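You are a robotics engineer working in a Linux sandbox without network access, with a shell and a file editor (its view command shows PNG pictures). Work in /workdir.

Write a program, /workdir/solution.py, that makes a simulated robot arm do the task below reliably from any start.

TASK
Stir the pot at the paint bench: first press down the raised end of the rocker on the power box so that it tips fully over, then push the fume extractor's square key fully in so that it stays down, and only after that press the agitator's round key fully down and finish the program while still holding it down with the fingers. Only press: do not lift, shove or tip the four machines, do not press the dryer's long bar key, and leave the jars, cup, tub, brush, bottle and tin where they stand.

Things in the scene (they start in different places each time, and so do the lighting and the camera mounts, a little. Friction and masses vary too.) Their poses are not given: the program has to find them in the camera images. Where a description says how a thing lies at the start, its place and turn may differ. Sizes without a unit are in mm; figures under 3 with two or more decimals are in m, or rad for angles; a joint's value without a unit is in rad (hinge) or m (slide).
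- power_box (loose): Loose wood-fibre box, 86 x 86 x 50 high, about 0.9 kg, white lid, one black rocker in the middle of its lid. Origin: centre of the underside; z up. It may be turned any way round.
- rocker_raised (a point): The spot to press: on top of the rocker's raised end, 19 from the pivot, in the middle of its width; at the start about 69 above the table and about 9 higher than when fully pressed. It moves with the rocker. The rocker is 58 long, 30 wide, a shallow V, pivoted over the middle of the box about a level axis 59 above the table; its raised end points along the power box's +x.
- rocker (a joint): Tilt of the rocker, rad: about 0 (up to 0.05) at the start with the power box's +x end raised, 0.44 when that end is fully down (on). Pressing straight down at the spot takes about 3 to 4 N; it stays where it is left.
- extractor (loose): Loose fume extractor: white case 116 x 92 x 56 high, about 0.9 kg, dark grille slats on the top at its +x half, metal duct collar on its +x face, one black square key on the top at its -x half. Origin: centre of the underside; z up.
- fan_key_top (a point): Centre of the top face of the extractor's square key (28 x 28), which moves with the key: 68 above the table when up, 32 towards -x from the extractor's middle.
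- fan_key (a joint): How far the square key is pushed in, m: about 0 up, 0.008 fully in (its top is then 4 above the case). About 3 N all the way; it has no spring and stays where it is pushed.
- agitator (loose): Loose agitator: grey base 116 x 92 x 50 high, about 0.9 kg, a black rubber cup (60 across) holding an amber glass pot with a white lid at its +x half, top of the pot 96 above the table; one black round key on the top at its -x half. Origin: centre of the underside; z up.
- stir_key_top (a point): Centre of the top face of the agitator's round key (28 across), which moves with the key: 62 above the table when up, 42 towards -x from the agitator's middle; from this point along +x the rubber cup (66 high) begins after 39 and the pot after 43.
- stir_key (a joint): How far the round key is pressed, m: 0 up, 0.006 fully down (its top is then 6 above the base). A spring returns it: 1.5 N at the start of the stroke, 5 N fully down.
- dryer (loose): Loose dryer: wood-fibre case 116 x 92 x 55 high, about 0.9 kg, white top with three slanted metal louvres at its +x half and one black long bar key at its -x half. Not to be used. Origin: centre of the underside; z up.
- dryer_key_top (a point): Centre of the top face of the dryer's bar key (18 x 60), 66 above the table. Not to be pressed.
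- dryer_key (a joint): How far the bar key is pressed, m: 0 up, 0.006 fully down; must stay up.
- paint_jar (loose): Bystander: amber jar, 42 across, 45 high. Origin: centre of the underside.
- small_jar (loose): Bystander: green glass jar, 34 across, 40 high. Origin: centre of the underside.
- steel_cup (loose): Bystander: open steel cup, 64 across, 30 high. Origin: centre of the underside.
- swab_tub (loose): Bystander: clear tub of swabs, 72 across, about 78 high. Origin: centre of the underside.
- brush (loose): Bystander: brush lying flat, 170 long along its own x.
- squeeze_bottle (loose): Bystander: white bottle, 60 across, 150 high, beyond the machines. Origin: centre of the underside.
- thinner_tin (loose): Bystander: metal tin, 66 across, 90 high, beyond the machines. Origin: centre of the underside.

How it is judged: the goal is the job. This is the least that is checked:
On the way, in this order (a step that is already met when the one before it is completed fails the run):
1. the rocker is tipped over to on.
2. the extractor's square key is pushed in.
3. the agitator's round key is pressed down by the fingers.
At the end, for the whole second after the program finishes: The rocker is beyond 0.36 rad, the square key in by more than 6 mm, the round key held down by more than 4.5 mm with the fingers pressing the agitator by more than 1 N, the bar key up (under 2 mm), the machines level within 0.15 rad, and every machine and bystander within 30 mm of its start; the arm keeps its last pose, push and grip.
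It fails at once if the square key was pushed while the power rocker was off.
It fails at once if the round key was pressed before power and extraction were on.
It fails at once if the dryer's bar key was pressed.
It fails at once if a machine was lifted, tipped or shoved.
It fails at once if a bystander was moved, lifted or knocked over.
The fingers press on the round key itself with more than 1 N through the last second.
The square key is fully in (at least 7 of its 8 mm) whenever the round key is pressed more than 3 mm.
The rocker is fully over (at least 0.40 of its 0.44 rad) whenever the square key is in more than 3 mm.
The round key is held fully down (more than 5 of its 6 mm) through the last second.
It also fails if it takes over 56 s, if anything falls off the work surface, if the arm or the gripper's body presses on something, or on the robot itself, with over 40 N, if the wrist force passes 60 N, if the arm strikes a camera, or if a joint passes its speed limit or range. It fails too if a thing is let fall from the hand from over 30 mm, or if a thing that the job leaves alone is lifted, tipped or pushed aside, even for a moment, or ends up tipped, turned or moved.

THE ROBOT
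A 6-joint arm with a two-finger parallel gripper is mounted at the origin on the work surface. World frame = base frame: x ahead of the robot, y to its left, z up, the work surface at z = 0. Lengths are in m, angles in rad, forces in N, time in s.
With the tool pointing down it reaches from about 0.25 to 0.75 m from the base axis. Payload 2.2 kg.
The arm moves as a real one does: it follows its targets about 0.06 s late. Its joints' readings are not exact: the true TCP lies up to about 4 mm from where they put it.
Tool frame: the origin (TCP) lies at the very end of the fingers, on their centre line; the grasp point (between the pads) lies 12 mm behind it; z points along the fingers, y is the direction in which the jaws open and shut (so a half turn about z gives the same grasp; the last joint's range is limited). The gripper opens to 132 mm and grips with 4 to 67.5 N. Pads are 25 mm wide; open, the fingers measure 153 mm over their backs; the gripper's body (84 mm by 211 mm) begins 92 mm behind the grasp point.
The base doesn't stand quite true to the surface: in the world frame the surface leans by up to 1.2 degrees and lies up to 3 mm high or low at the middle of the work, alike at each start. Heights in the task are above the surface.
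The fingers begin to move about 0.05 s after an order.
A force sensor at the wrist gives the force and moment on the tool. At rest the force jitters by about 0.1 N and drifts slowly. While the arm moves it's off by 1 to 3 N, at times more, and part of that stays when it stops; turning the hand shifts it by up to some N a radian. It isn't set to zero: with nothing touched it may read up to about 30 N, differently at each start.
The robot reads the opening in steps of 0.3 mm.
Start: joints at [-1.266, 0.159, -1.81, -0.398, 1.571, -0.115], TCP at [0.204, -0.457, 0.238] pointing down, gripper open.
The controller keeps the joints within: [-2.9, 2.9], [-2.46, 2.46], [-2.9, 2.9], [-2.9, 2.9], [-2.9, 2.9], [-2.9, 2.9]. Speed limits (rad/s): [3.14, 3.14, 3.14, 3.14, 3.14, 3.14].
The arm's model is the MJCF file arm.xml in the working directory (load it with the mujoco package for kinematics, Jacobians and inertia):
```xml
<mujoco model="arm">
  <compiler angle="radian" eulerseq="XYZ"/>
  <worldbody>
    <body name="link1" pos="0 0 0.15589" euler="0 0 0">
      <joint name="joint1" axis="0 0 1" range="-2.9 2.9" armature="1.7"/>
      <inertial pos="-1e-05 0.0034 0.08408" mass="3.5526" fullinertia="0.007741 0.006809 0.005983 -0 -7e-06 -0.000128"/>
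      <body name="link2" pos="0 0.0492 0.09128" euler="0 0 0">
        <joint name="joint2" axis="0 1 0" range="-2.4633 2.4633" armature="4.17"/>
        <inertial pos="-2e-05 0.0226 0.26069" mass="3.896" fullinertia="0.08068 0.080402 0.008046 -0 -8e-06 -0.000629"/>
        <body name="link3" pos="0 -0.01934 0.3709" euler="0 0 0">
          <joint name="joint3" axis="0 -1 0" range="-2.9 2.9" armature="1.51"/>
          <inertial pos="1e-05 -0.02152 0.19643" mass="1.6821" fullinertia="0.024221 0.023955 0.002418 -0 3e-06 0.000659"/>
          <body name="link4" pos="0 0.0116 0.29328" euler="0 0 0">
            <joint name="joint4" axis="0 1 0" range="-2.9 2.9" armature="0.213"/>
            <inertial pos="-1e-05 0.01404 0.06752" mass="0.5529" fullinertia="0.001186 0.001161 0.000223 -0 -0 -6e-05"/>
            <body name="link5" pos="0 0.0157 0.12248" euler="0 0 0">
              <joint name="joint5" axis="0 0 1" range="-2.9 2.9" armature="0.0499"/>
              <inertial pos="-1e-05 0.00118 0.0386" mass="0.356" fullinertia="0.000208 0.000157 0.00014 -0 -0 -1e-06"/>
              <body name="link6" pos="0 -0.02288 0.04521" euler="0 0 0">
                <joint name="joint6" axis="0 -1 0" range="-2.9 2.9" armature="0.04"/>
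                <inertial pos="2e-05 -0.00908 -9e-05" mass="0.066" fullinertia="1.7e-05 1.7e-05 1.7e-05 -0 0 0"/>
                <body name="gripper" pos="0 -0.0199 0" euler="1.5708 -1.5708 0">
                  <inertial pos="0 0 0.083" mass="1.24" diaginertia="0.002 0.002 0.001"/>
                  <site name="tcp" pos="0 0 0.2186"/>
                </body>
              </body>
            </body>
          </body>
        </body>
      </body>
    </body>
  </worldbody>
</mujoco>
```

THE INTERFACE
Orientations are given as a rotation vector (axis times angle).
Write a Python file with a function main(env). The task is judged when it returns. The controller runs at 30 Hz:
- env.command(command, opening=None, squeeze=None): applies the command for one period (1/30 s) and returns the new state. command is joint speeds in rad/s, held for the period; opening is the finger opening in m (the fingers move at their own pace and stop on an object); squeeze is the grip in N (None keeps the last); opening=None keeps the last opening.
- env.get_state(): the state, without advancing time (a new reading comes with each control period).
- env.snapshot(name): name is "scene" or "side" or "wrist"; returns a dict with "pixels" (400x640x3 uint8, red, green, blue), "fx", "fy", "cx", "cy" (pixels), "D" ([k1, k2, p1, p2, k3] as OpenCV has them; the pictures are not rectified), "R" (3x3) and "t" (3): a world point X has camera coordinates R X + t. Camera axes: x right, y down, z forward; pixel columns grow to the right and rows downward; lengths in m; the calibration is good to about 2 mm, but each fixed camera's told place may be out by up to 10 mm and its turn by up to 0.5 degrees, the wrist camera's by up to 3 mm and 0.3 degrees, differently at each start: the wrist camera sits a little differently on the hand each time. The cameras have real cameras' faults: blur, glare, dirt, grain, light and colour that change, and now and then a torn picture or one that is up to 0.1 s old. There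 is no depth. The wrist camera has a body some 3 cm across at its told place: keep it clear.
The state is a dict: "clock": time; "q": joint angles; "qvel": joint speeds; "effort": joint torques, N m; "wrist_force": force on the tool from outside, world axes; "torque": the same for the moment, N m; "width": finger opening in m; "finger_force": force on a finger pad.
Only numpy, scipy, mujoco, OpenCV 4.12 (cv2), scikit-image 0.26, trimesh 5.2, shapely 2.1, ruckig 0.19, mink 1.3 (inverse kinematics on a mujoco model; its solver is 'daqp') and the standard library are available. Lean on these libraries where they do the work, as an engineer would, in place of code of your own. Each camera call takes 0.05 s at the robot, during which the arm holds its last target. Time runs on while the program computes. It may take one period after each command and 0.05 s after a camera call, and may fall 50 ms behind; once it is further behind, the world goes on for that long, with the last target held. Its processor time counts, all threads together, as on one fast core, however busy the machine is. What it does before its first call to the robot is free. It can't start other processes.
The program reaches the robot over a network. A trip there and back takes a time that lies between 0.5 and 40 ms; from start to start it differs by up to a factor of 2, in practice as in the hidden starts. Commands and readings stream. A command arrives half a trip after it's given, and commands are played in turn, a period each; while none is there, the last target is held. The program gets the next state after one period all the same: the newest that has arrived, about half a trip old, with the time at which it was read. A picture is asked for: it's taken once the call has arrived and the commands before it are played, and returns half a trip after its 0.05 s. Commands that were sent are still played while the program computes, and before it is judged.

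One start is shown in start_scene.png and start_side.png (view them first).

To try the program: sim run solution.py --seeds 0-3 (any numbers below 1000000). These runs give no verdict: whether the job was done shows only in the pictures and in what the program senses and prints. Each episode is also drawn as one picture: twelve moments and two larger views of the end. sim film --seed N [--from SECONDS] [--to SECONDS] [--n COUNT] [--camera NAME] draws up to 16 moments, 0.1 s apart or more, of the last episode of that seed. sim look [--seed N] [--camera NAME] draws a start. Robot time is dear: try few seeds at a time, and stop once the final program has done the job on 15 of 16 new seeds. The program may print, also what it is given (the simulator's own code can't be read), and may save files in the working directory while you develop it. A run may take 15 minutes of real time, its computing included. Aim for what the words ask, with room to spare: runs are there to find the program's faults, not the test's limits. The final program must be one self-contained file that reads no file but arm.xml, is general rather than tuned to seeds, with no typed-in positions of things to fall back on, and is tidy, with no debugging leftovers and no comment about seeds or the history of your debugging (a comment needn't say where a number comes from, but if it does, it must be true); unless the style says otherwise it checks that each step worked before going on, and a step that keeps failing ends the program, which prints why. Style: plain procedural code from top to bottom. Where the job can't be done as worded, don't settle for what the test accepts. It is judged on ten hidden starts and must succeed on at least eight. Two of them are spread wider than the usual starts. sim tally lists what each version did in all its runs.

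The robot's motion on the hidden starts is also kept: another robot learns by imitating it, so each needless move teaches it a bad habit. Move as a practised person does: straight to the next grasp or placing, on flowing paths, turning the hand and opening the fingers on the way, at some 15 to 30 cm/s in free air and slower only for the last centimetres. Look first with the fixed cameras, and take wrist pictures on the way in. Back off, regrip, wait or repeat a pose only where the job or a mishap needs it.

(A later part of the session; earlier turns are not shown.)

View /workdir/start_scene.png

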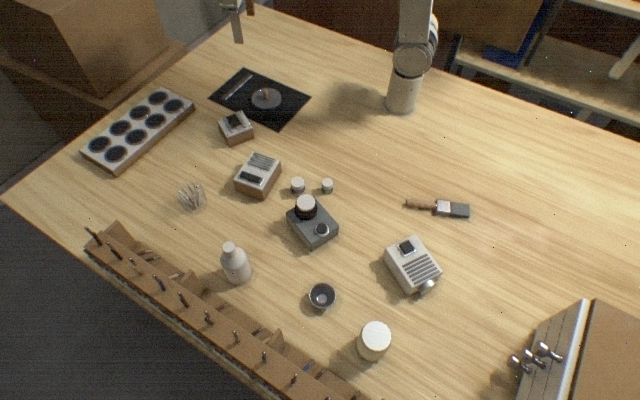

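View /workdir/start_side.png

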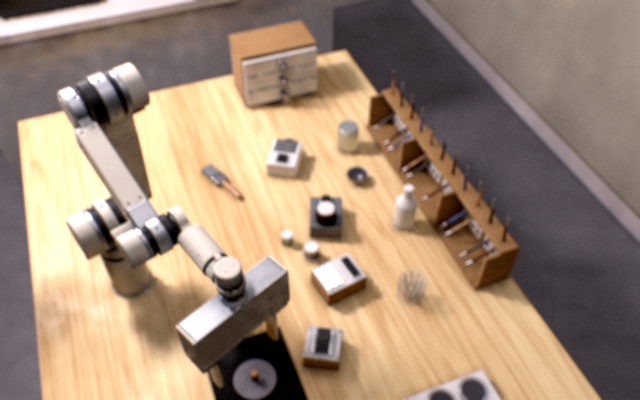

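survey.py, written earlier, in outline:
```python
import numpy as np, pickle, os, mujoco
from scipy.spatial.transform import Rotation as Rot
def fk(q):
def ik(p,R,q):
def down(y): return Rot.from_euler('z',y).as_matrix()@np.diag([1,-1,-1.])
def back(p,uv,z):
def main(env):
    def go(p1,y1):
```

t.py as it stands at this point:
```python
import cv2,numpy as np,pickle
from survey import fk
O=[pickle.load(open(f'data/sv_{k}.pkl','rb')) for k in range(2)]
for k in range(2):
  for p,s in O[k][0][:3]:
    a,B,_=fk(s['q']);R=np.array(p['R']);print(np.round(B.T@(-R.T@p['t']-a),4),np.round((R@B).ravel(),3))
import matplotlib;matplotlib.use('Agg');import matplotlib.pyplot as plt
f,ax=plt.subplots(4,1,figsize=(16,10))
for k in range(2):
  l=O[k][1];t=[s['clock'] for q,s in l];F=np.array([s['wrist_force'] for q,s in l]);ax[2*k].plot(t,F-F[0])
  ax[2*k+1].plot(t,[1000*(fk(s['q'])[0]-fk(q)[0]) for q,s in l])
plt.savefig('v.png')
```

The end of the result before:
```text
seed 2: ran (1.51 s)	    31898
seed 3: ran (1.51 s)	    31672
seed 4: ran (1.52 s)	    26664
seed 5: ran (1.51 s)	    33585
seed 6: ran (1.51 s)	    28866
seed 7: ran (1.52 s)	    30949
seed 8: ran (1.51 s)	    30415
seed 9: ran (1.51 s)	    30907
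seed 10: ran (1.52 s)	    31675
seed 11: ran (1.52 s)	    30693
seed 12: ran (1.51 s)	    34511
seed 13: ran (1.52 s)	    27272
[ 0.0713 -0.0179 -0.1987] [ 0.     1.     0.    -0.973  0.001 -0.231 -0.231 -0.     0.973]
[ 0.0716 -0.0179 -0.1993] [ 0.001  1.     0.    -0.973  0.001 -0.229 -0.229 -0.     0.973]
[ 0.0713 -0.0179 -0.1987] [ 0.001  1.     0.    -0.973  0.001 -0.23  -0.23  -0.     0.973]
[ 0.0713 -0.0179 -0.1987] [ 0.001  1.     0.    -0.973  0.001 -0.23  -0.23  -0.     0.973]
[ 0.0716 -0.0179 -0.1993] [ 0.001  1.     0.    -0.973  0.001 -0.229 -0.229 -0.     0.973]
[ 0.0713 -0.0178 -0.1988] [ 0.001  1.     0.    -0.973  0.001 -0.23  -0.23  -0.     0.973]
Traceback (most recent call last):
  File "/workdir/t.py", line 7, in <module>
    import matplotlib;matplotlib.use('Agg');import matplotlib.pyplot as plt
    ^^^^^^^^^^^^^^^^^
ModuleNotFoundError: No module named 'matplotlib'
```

```bash
cd /workdir; cat > plot.py <<'E'
import cv2,numpy as np
def plot(t,Y,title='',w=1500,h=260):
    Y=np.array(Y,float).reshape(len(t),-1);t=np.array(t);im=np.full((h,w,3),255,'uint8');lo,hi=Y.min(),Y.max()+1e-9
    X=lambda a:50+(a-t[0])/(t[-1]-t[0])*(w-60);V=lambda a:h-20-(a-lo)/(hi-lo)*(h-40)
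    for v in np.linspace(lo,hi,7): cv2.line(im,(50,int(V(v))),(w,int(V(v))),(225,)*3);cv2.putText(im,'%.1f'%v,(0,int(V(v))),0,.4,(0,0,0))
    for v in np.linspace(t[0],t[-1],11): cv2.putText(im,'%.1f'%v,(int(X(v))-10,h-4),0,.4,(0,0,0))
    for y,c in zip(Y.T,[(0,0,255),(0,160,0),(255,0,0),(0,0,0)]): cv2.polylines(im,[np.int32(np.c_[X(t),V(y)])],0,c,1,16)
    cv2.putText(im,title,(60,14),0,.5,(0,0,0));return im
E
cat > t.py <<'E'
import cv2,numpy as np,pickle,glob
from survey import fk
from plot import plot
O=[pickle.load(open(f'data/sv_{k}.pkl','rb')) for k in range(2)]
r=[]
for k in range(2):
  l=O[k][1];t=[s['clock'] for q,s in l];F=np.array([s['wrist_force'] for q,s in l]);r.append(plot(t,F-F[0]))
  r.append(plot(t,[1000*(fk(s['q'])[0]-fk(q)[0]) for q,s in l]))
  print(np.round(np.diff(t)[20:50],3),[l[i][1]['width'] for i in range(0,60,5)])
  print([np.round(1000*(fk(l[i][1]['q'])[0]-fk(l[i][0])[0]),1) for i in range(len(l)-1) if t[i+1]-t[i]>.05])
cv2.imwrite('v.png',np.vstack(r))
ims=[pickle.load(open(f,'rb')) for f in sorted(glob.glob('data/fix*'))]
a=[np.hstack([d['scene'][0]['pixels'][70:370,130:490,::-1],d['side'][0]['pixels'][100:400,170:450,::-1]]) for d in ims]
cv2.imwrite('v2.png',np.vstack([np.hstack(a[i:i+3]) for i in range(0,12,3)]))
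E
python t.py
```

View /workdir/v.png

View /workdir/v2.png

```text
[0.033 0.033 0.033 0.033 0.033 0.033 0.033 0.033 0.033 0.033 0.033 0.033
 0.033 0.033 0.033 0.092 0.033 0.033 0.033 0.033 0.033 0.033 0.033 0.033
 0.033 0.033 0.033 0.033 0.033 0.033] [0.132276, 0.101774, 0.054964000000000006, 0.008758, 0.000604, 0.000604, 0.000604, 0.000604, 0.000604, 0.000604, 0.000604, 0.000604]
[array([0. , 0. , 1.2]), array([ 1.2, -1.4,  1.1]), array([ 0.3, -0.4,  0.3]), array([-0.5, -0.2,  0.3]), array([ 0.3, -0.4,  0.8]), array([ 0.4, -0.5, -1.2]), array([0.2, 0.2, 0.7]), array([2. , 0.2, 1. ]), array([-0.5, -0.3, -1.2]), array([1.4, 1.9, 3.7]), array([ 0.6, -0.1,  0.3]), array([-0.1, -3.1,  0.7]), array([0.4, 0.6, 0.6]), array([0.4, 0.6, 2.2])]
[0.033 0.033 0.033 0.033 0.033 0.033 0.033 0.033 0.033 0.033 0.033 0.033
 0.033 0.033 0.033 0.033 0.033 0.033 0.033 0.033 0.033 0.033 0.033 0.033
 0.092 0.033 0.033 0.033 0.033 0.033] [0.132276, 0.10388800000000001, 0.05738000000000001, 0.010570000000000001, 0.000604, 0.000604, 0.000604, 0.000604, 0.000604, 0.000604, 0.000604, 0.000604]
[array([ 0.3, -0.2,  1.3]), array([ 1.2, -1.1,  1. ]), array([-0.5, -0.1, -1.2]), array([0.4, 0.5, 1.1]), array([1.4, 0.3, 0.8]), array([0.5, 0.5, 0.3]), array([-0.5, -3.1,  0.2]), array([ 0.5, -0.2,  0.8]), array([ 0.7, -0.2, -1.4]), array([0.9, 1. , 2.3]), array([0.2, 1. , 1.3]), array([ 0.4, -2.1, -1.3]), array([0.2, 1.9, 3.4]), array([-0.1,  1.8,  0.5])]
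```

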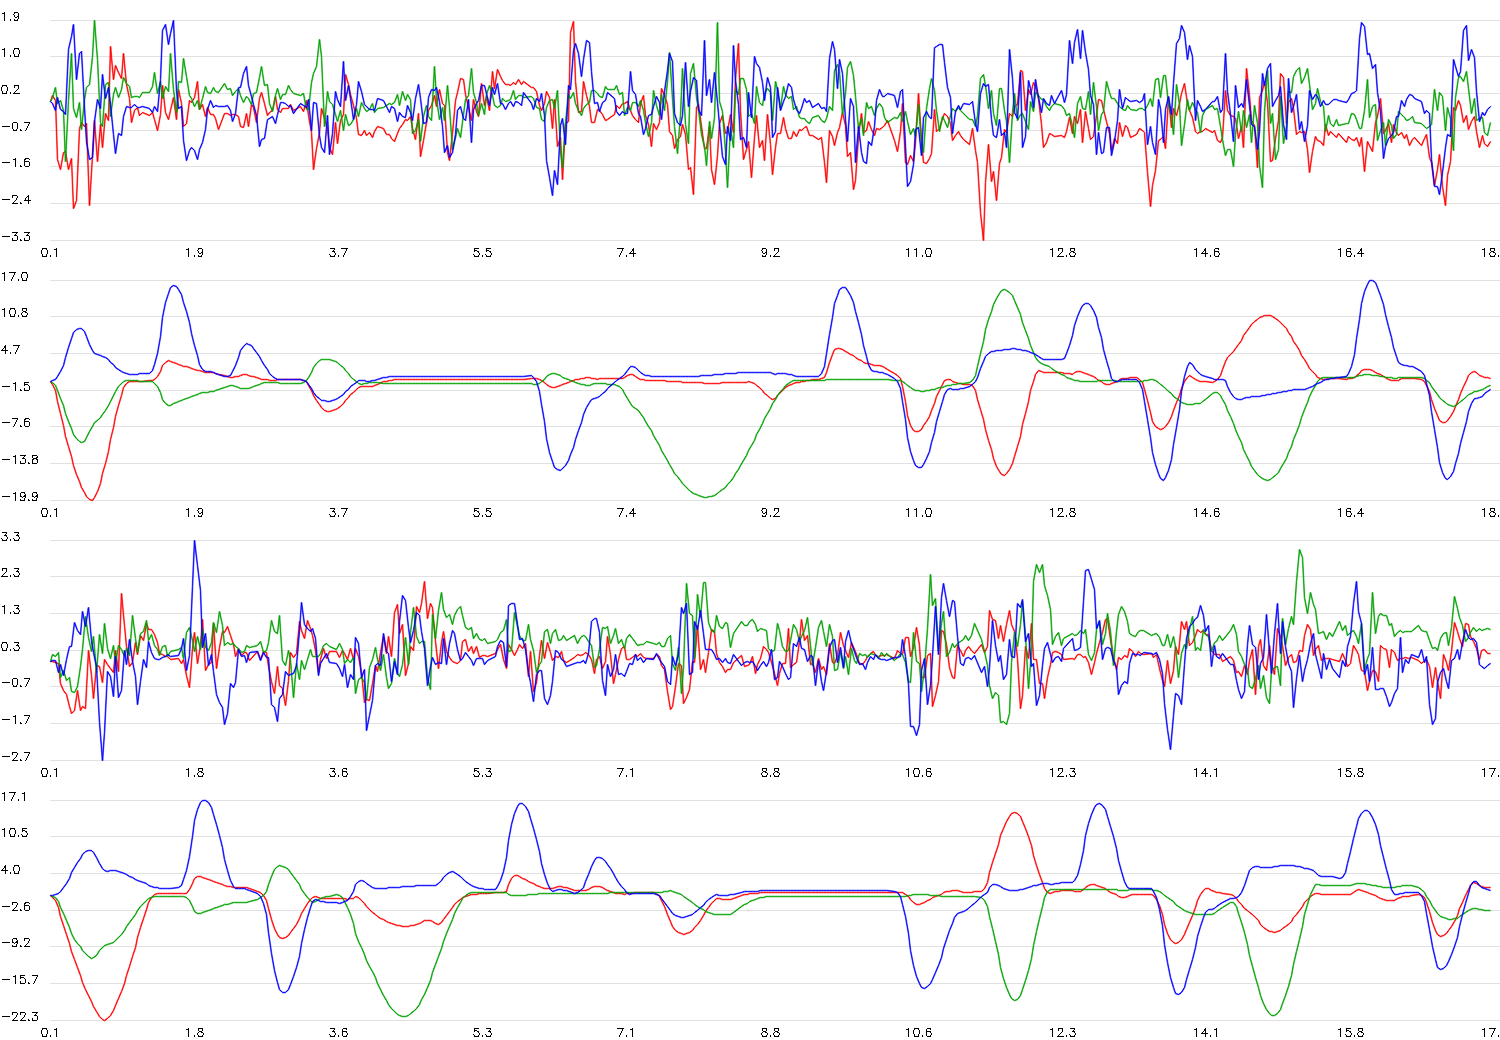

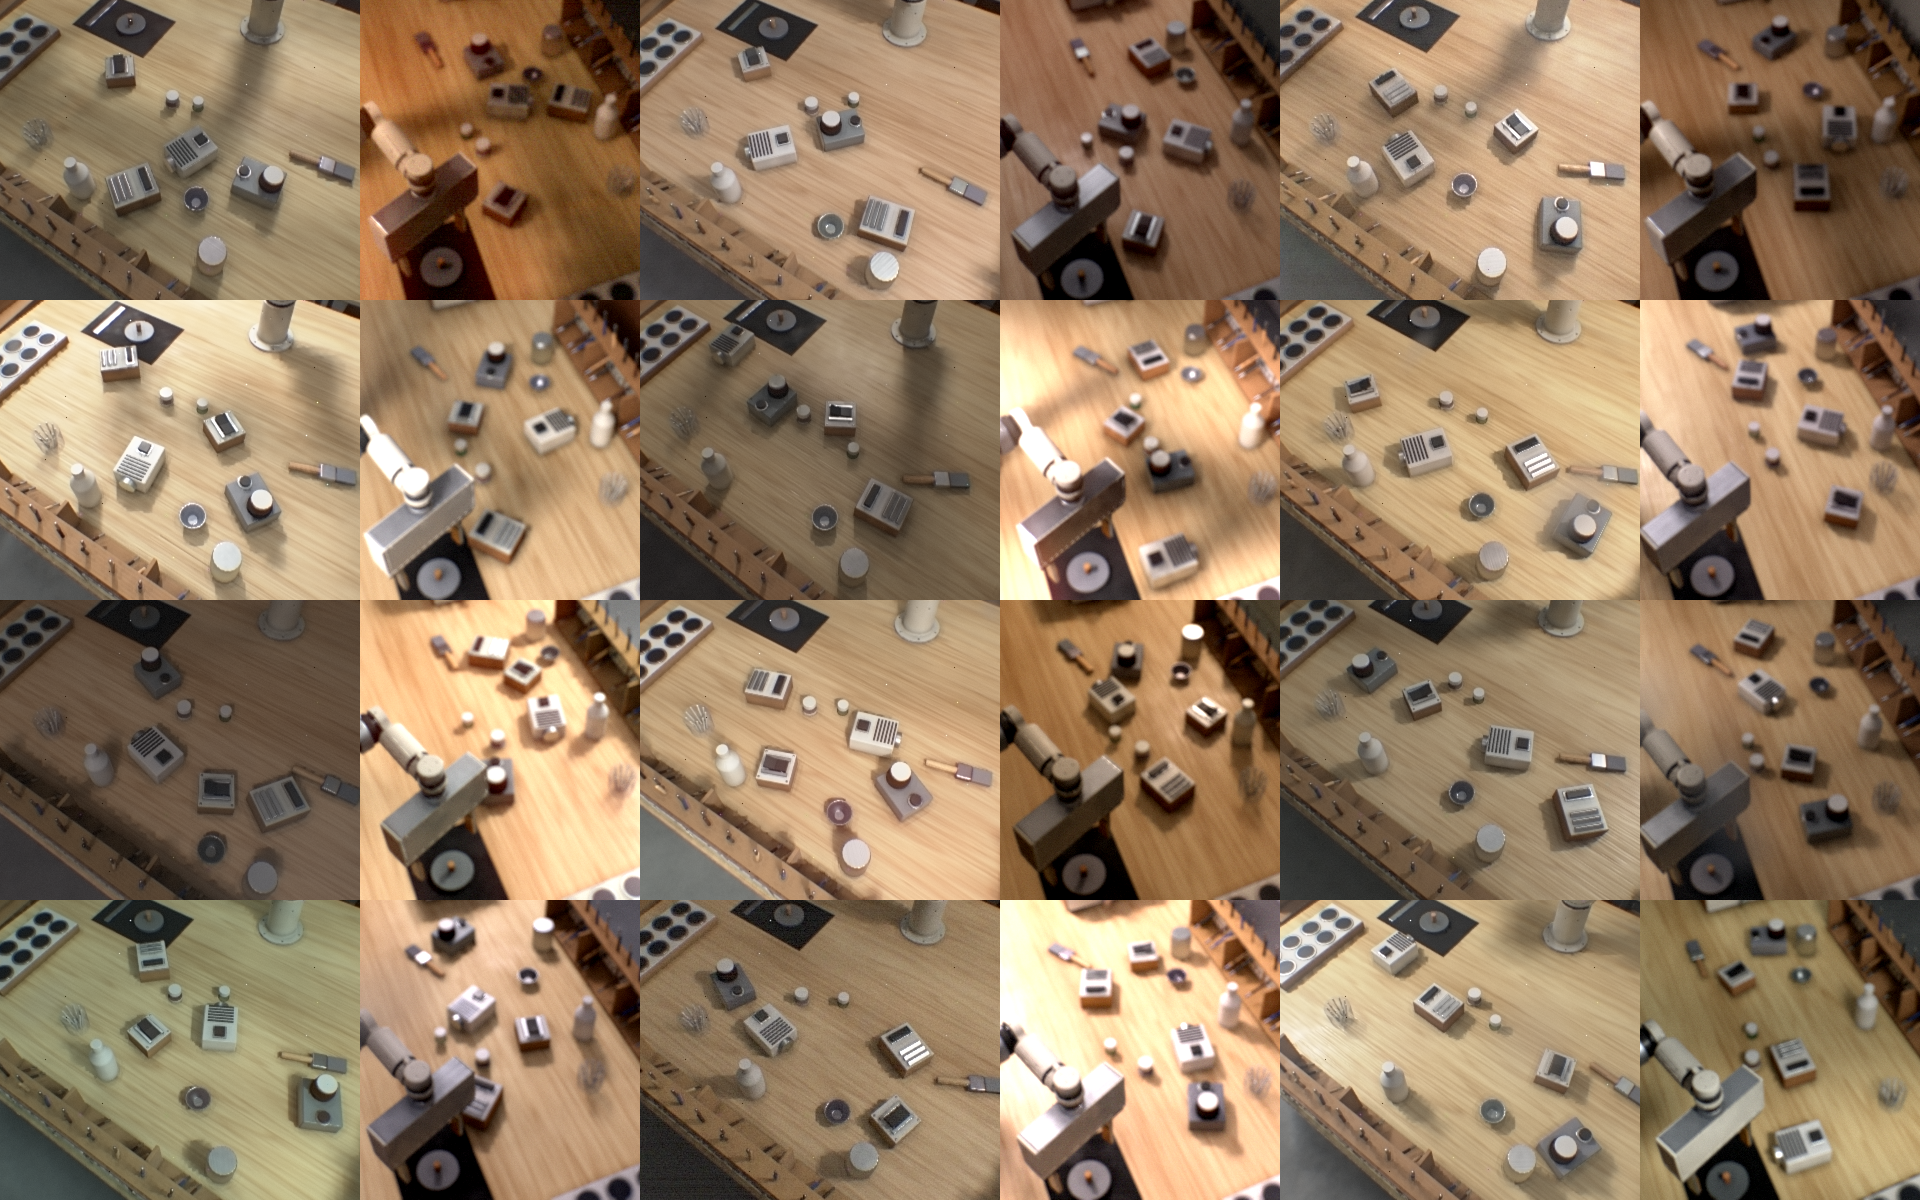

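```bash
cd /workdir; cat > vis.py <<'E'
import cv2
import numpy as np
cv2.setNumThreads(1)
# ---- MODEL
TABLE, WHITE, CASE, WOOD, BLACK, METAL, GREY, GREY_SIDE, SLAT, AMBER = range(10)
# Rough looks of the materials against the bench: log brightness and redness.
LOOKS = np.float32([[0, 0], [.1, -.8], [-.15, -.6], [-.55, .3], [-1.1, -.9], [-.25, -.85],
                    [-.55, -1.], [-.85, -.8], [-.9, -.9], [-1.3, -.4]])


def block(x, y, length, width, z0, z1, side, top):
    outline = np.array([[-1, -1], [1, -1], [1, 1], [-1, 1]]) * [length / 2, width / 2] + [x, y]
    return np.c_[outline, [z0] * 4], np.c_[outline, [z1] * 4], side, top


def disc(x, radius, z0, z1, side, top):
    a = np.arange(20) * np.pi / 10
    outline = np.c_[x + radius * np.cos(a), radius * np.sin(a)]
    return np.c_[outline, [z0] * 20], np.c_[outline, [z1] * 20], side, top


def rocker_half(x, tilt):
    low, high, side, top = block(x, 0, 29, 30, -5, 1, BLACK, BLACK)
    turn = np.array([[np.cos(tilt), 0, np.sin(tilt)], [0, 1, 0], [-np.sin(tilt), 0, np.cos(tilt)]])
    return low @ turn + [0, 0, 59], high @ turn + [0, 0, 59], side, top


def collar():
    low, high, side, top = disc(0, 18, 58, 70, METAL, METAL)
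    return low[:, ::-1] + [0, 0, 28], high[:, ::-1] + [0, 0, 28], side, top


SHAPES = {
    "power_box": [block(0, 0, 86, 86, 0, 48, WOOD, WHITE), block(0, 0, 86, 86, 48, 50, WHITE, WHITE),
                  block(0, 20, 66, 6, 50, 58, METAL, METAL), block(0, -20, 66, 6, 50, 58, METAL, METAL),
                  rocker_half(-14.5, 0), rocker_half(14.5, .42)],
    "extractor": [collar(), block(0, 0, 116, 92, 0, 56, CASE, WHITE)]
                 + [block(x, 0, 4.5, 74, 56, 57, SLAT, SLAT) for x in np.arange(6) * 9 + 5]
                 + [block(-32, 0, 36, 36, 56, 58, METAL, METAL), block(-32, 0, 28, 28, 58, 68, BLACK, BLACK)],
    "agitator": [block(0, 0, 116, 92, 0, 50, GREY_SIDE, GREY), disc(-42, 18, 50, 52, METAL, METAL),
                 disc(-42, 14, 52, 62, BLACK, BLACK), disc(27, 30, 50, 66, BLACK, BLACK),
                 disc(27, 26, 66, 87, AMBER, AMBER), disc(27, 26, 87, 96, CASE, WHITE)],
    "dryer": [block(0, 0, 116, 92, 0, 53, WOOD, WHITE), block(0, 0, 116, 92, 53, 55, WHITE, WHITE)]
             + [block(x, 0, 11, 70, 55, 59, METAL, METAL) for x in (8, 25, 42)]
             + [block(-36, 0, 18, 60, 55, 66, BLACK, BLACK)],
}
# ---- VISION
PLANE = 0.055


def place(points, pose):
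    """World coordinates of points given in mm in the frame of a machine at pose (x, y, z, yaw)."""
    c, s = np.cos(pose[3]), np.sin(pose[3])
    return np.asarray(points) @ np.array([[c, s, 0], [-s, c, 0], [0, 0, 1]]) / 1000 + pose[:3]


def rectify(picture, centre, half, step):
    """Resample a picture on a level patch at the height of the machines' tops."""
    R, t = np.asarray(picture["R"]), np.asarray(picture["t"])
    nx, ny = np.round(np.broadcast_to(half, 2) / step).astype(int)
    corner = np.asarray(centre[:2]) - step * np.array([nx, ny])
    K = np.array([[picture["fx"], 0, picture["cx"]], [0, picture["fy"], picture["cy"]], [0, 0, 1]])
    to_camera = np.c_[R[:, :2] * step, R @ np.r_[corner, PLANE] + t]
    u, v = cv2.initUndistortRectifyMap(K, np.asarray(picture["D"], float), np.eye(3), np.linalg.inv(to_camera),
                                       (2 * nx + 1, 2 * ny + 1), cv2.CV_32FC1)
    rgb = cv2.remap(picture["pixels"], u, v, cv2.INTER_LINEAR, borderMode=cv2.BORDER_REPLICATE)
    clear = picture.get("clear", np.ones(picture["pixels"].shape[:2], np.uint8))
    return {"rgb": np.float32(rgb), "clear": cv2.remap(clear, u, v, cv2.INTER_NEAREST) > 0,
            "corner": corner, "step": step, "eye": -R.T @ t}


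def draw(name, pose, eye, corner, step, shape, fine):
    """Face numbers of a machine as seen from eye, on a grid `fine` times finer than the patch."""
    faces = np.zeros((shape[0] * fine, shape[1] * fine), np.uint8)
    parts = SHAPES[name]
    rays = place(np.vstack([ring for part in parts for ring in part[:2]]), pose) - eye
    flat = eye[:2] + rays[:, :2] * (PLANE - eye[2]) / rays[:, 2:]
    pixels = np.int32(np.round((((flat - corner) / step + .5) * fine - .5) * 16))
    for i, part in enumerate(parts):
        n = len(part[0])
        cv2.fillConvexPoly(faces, cv2.convexHull(pixels[:2 * n]), 2 * i + 1, shift=4)
        cv2.fillConvexPoly(faces, pixels[n:2 * n], 2 * i + 2, shift=4)
        pixels = pixels[2 * n:]
    return faces


def paint(faces, colours, fine, blur):
    image = np.take(colours, faces, axis=0)
    if fine > 1:
        image = cv2.resize(image, None, fx=1 / fine, fy=1 / fine, interpolation=cv2.INTER_AREA)
    return cv2.GaussianBlur(image, (0, 0), blur)


def features(view):
    """Log brightness and redness relative to the bench, which fills most of the patch."""
    rgb = view["rgb"]
    rgb = rgb + 0.15 * np.median(rgb[view["clear"]][::5])
    bright = np.log(rgb.mean(2))
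    red = np.log(rgb[..., 0] / rgb[..., 2]) / 0.4
    both = np.dstack([bright, red])
    both -= np.median(both[view["clear"]][::5], axis=0)
    both[~view["clear"]] = 0
    return both


WEIGHTS = np.float32([1, .6])


def sharpen(image, step):
    return (image - 0.7 * cv2.GaussianBlur(image, (0, 0), 0.016 / step)) * WEIGHTS


def correlate(view, name, centre, yaws):
    """For every place in the patch, the best correlation with the machine's looks and its yaw."""
    step = view["step"]
    if "looks" not in view:
        view["looks"] = sharpen(features(view), step)
    n = int(0.09 / step)
    corner = np.asarray(centre[:2]) - n * step
    colours = LOOKS[[TABLE] + [m for part in SHAPES[name] for m in part[2:]]]
    looks = view["looks"]
    scores = []
    for yaw in yaws:
        faces = draw(name, np.r_[centre[:2], 0, yaw], view["eye"], corner, step, (2 * n + 1,) * 2, 2)
        template = sharpen(paint(faces, colours, 2, max(0.6, 0.002 / step)), step)
        k = int(.008 / step)
        mask = np.float32(cv2.dilate(faces[::2, ::2], np.ones((2 * k + 1,) * 2)) > 0)
        template = (template - cv2.mean(template, np.uint8(mask))[:2]).astype(np.float32) * mask[..., None]
        match = cv2.matchTemplate(looks, template, cv2.TM_CCORR)
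        energy = cv2.matchTemplate((looks ** 2).sum(2), mask, cv2.TM_CCORR)
        own = (template ** 2).sum()
        scores.append(match / np.sqrt(own * (energy + 0.1 * own)))
    scores = np.array(scores)
    return scores.max(0), np.asarray(yaws)[scores.argmax(0)], view["corner"] + n * step


def search(picture, name, pose, reach, turns, step):
    """Best score and pose within `reach` of pose, trying the given extra turns."""
    view = rectify(picture, pose, 0.09 + reach, step)
    score, yaw, corner = correlate(view, name, pose, pose[3] + np.asarray(turns))
    i, j = np.unravel_index(score.argmax(), score.shape)
    return score[i, j], np.r_[corner + step * np.array([j, i]), pose[2], yaw[i, j]]


def propose(picture):
    found = {name: [] for name in SHAPES}
    for y in (-0.39, -0.13, 0.13, 0.39):
        centre = np.array([0.52, y])
        view = rectify(picture, centre, np.array([0.34, 0.23]), 0.005)
        for name in SHAPES:
            score, yaw, corner = correlate(view, name, centre, np.arange(24) * np.pi / 12)
            for i, j in np.argwhere(score == cv2.dilate(score, np.ones((15, 15)))):
                found[name].append((score[i, j], np.r_[corner + 0.005 * np.array([j, i]), 0, yaw[i, j]]))
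    return {name: sorted(f, key=lambda c: -c[0])[:4] for name, f in found.items()}
E
cat > t.py <<'E'
import pickle,glob,time
from vis import *
def overlay(im,pic,name,pose,col=(0,255,0),s=1,off=(0,0)):
    K=np.array([[pic["fx"],0,pic["cx"]],[0,pic["fy"],pic["cy"]],[0,0,1]])
    for p in SHAPES[name]:
        uv=cv2.projectPoints(place(p[1],pose),cv2.Rodrigues(np.array(pic['R']))[0],np.array(pic['t']),K,np.array(pic['D']))[0][:,0]
        cv2.polylines(im,[np.int32(((uv-off+.5)*s-.5)*16)],1,col,1,16,4)
if __name__=='__main__':
  a=[]
  for f in sorted(glob.glob('data/fix*'))+['data/cap_0.pkl','data/cap_1.pkl']:
    d=pickle.load(open(f,'rb'));p=d['scene'][0];t=time.time();F=propose(p);print(f,round(time.time()-t,2))
    im=p['pixels'][...,::-1].copy()
    for (n,c),col in zip(F.items(),[(0,0,255),(0,255,0),(255,0,0),(0,255,255)]):
        print('  ',n,[(round(float(s),2),np.round(q[:2],2).tolist()) for s,q in c[:3]]);overlay(im,p,n,c[0][1],col)
    a.append(im[70:370,130:510])
  a.append(a[0]*0)
  cv2.imwrite('v.png',np.vstack([np.hstack(a[i:i+5]) for i in range(0,15,5)]))
E
OMP_NUM_THREADS=1 python t.py
```

View /workdir/v.png

```text
data/fix_26664.pkl 4.2
   power_box [(0.67, [0.41, -0.29]), (0.49, [0.69, -0.01]), (0.47, [0.42, -0.27])]
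   extractor [(0.52, [0.45, -0.25]), (0.52, [0.45, -0.25]), (0.47, [0.54, 0.04])]
   agitator [(0.6, [0.53, 0.24]), (0.51, [0.55, 0.26]), (0.38, [0.28, -0.5])]
   dryer [(0.6, [0.71, -0.02]), (0.51, [0.44, -0.31]), (0.48, [0.4, -0.25])]
data/fix_27272.pkl 3.95
   power_box [(0.67, [0.4, -0.33]), (0.51, [0.64, 0.28]), (0.47, [0.64, 0.26])]
   extractor [(0.5, [0.62, -0.11]), (0.5, [0.42, -0.29]), (0.43, [0.57, -0.06])]
   agitator [(0.56, [0.47, 0.02]), (0.5, [0.51, -0.02]), (0.36, [0.28, -0.49])]
   dryer [(0.67, [0.64, 0.24]), (0.59, [0.64, 0.25]), (0.54, [0.64, 0.32])]
data/fix_28866.pkl 4.2
   power_box [(0.62, [0.45, 0.12]), (0.51, [0.68, -0.06]), (0.43, [0.52, -0.23])]
   extractor [(0.51, [0.7, -0.02]), (0.49, [0.67, -0.08]), (0.4, [0.34, -0.29])]
   agitator [(0.56, [0.62, 0.32]), (0.49, [0.66, 0.34]), (0.4, [0.3, -0.49])]
   dryer [(0.7, [0.52, -0.25]), (0.64, [0.52, -0.25]), (0.44, [0.67, -0.08])]
data/fix_30415.pkl 4.01
   power_box [(0.7, [0.45, 0.05]), (0.42, [0.48, -0.11]), (0.41, [0.63, 0.26])]
   extractor [(0.39, [0.48, 0.09]), (0.38, [0.72, -0.01]), (0.38, [0.33, -0.28])]
   agitator [(0.6, [0.6, 0.22]), (0.53, [0.62, 0.26]), (0.52, [0.62, 0.26])]
   dryer [(0.49, [0.4, -0.34]), (0.47, [0.48, 0.03]), (0.44, [0.42, 0.08])]
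data/fix_30693.pkl 4.11
   power_box [(0.63, [0.45, -0.01]), (0.62, [0.45, -0.01]), (0.49, [0.6, 0.2])]
   extractor [(0.56, [0.4, -0.44]), (0.43, [0.32, -0.29]), (0.39, [0.32, -0.24])]
   agitator [(0.53, [0.5, -0.2]), (0.38, [0.28, -0.5]), (0.32, [0.45, -0.0])]
   dryer [(0.61, [0.6, 0.23]), (0.5, [0.6, 0.16]), (0.45, [0.41, -0.02])]
data/fix_30907.pkl 3.84
   power_box [(0.74, [0.58, -0.32]), (0.42, [0.48, 0.16]), (0.41, [0.6, -0.03])]
   extractor [(0.53, [0.63, -0.06]), (0.48, [0.58, -0.01]), (0.45, [0.58, -0.01])]
   agitator [(0.46, [0.57, 0.36]), (0.37, [0.6, -0.34]), (0.37, [0.56, -0.31])]
   dryer [(0.66, [0.5, 0.18]), (0.48, [0.46, 0.12]), (0.43, [0.57, -0.36])]
data/fix_30949.pkl 3.7
   power_box [(0.71, [0.62, 0.13]), (0.49, [0.62, -0.03]), (0.44, [0.63, -0.01])]
   extractor [(0.56, [0.62, -0.05]), (0.55, [0.64, 0.01]), (0.45, [0.65, 0.01])]
   agitator [(0.5, [0.4, -0.2]), (0.38, [0.39, -0.25]), (0.33, [0.28, -0.49])]
   dryer [(0.55, [0.57, 0.26]), (0.53, [0.57, 0.27]), (0.43, [0.62, -0.05])]
data/fix_31672.pkl 3.94
   power_box [(0.68, [0.7, -0.06]), (0.47, [0.49, -0.2]), (0.46, [0.51, -0.26])]
   extractor [(0.52, [0.47, 0.09]), (0.44, [0.48, 0.03]), (0.4, [0.5, -0.24])]
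   agitator [(0.59, [0.57, 0.24]), (0.32, [0.29, -0.49]), (0.31, [0.28, -0.32])]
   dryer [(0.72, [0.5, -0.24]), (0.52, [0.48, -0.17]), (0.4, [0.68, -0.07])]
data/fix_31675.pkl 3.75
   power_box [(0.8, [0.53, -0.16]), (0.52, [0.56, -0.34]), (0.42, [0.52, 0.14])]
   extractor [(0.46, [0.52, 0.12]), (0.43, [0.55, 0.16]), (0.4, [0.48, 0.18])]
   agitator [(0.61, [0.53, -0.34]), (0.52, [0.57, -0.32]), (0.38, [0.29, -0.48])]
   dryer [(0.59, [0.57, 0.36]), (0.42, [0.55, -0.17]), (0.41, [0.54, -0.12])]
data/fix_31898.pkl 3.82
   power_box [(0.74, [0.6, -0.09]), (0.49, [0.4, -0.23]), (0.46, [0.5, 0.08])]
   extractor [(0.57, [0.47, 0.05]), (0.5, [0.52, 0.08]), (0.47, [0.52, 0.04])]
   agitator [(0.58, [0.52, 0.37]), (0.43, [0.48, 0.34]), (0.35, [0.29, -0.47])]
   dryer [(0.54, [0.38, -0.25]), (0.48, [0.38, -0.25]), (0.44, [0.63, -0.1])]
data/fix_33585.pkl 3.98
   power_box [(0.66, [0.64, 0.26]), (0.65, [0.64, 0.26]), (0.45, [0.62, -0.13])]
   extractor [(0.43, [0.62, -0.15]), (0.42, [0.68, 0.24]), (0.39, [0.31, -0.27])]
   agitator [(0.6, [0.56, -0.34]), (0.35, [0.29, -0.5]), (0.34, [0.5, 0.24])]
   dryer [(0.59, [0.46, 0.18]), (0.5, [0.64, 0.29]), (0.49, [0.43, 0.11])]
data/fix_34511.pkl 4.63
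   power_box [(0.69, [0.48, 0.22]), (0.48, [0.5, -0.17]), (0.44, [0.44, -0.39])]
   extractor [(0.51, [0.42, -0.38]), (0.47, [0.48, -0.4]), (0.45, [0.52, 0.24])]
   agitator [(0.54, [0.64, 0.35]), (0.39, [0.29, -0.49]), (0.32, [0.57, -0.09])]
   dryer [(0.67, [0.5, -0.14]), (0.48, [0.49, 0.19]), (0.47, [0.5, -0.2])]
data/cap_0.pkl 4.37
   power_box [(0.76, [0.42, -0.38]), (0.43, [0.51, -0.09]), (0.43, [0.47, 0.09])]
   extractor [(0.48, [0.48, 0.08]), (0.45, [0.43, -0.33]), (0.44, [0.44, 0.13])]
   agitator [(0.61, [0.65, -0.03]), (0.48, [0.68, -0.08]), (0.38, [0.3, -0.48])]
   dryer [(0.61, [0.55, 0.22]), (0.43, [0.46, -0.4]), (0.4, [0.65, -0.06])]
data/cap_1.pkl 4.02
   power_box [(0.74, [0.59, -0.06]), (0.48, [0.5, -0.39]), (0.42, [0.46, -0.09])]
   extractor [(0.56, [0.47, -0.42]), (0.54, [0.52, -0.37]), (0.48, [0.64, -0.06])]
   agitator [(0.57, [0.61, 0.32]), (0.5, [0.62, 0.37]), (0.34, [0.27, -0.5])]
   dryer [(0.7, [0.52, 0.08]), (0.52, [0.59, -0.03]), (0.45, [0.59, -0.1])]
```

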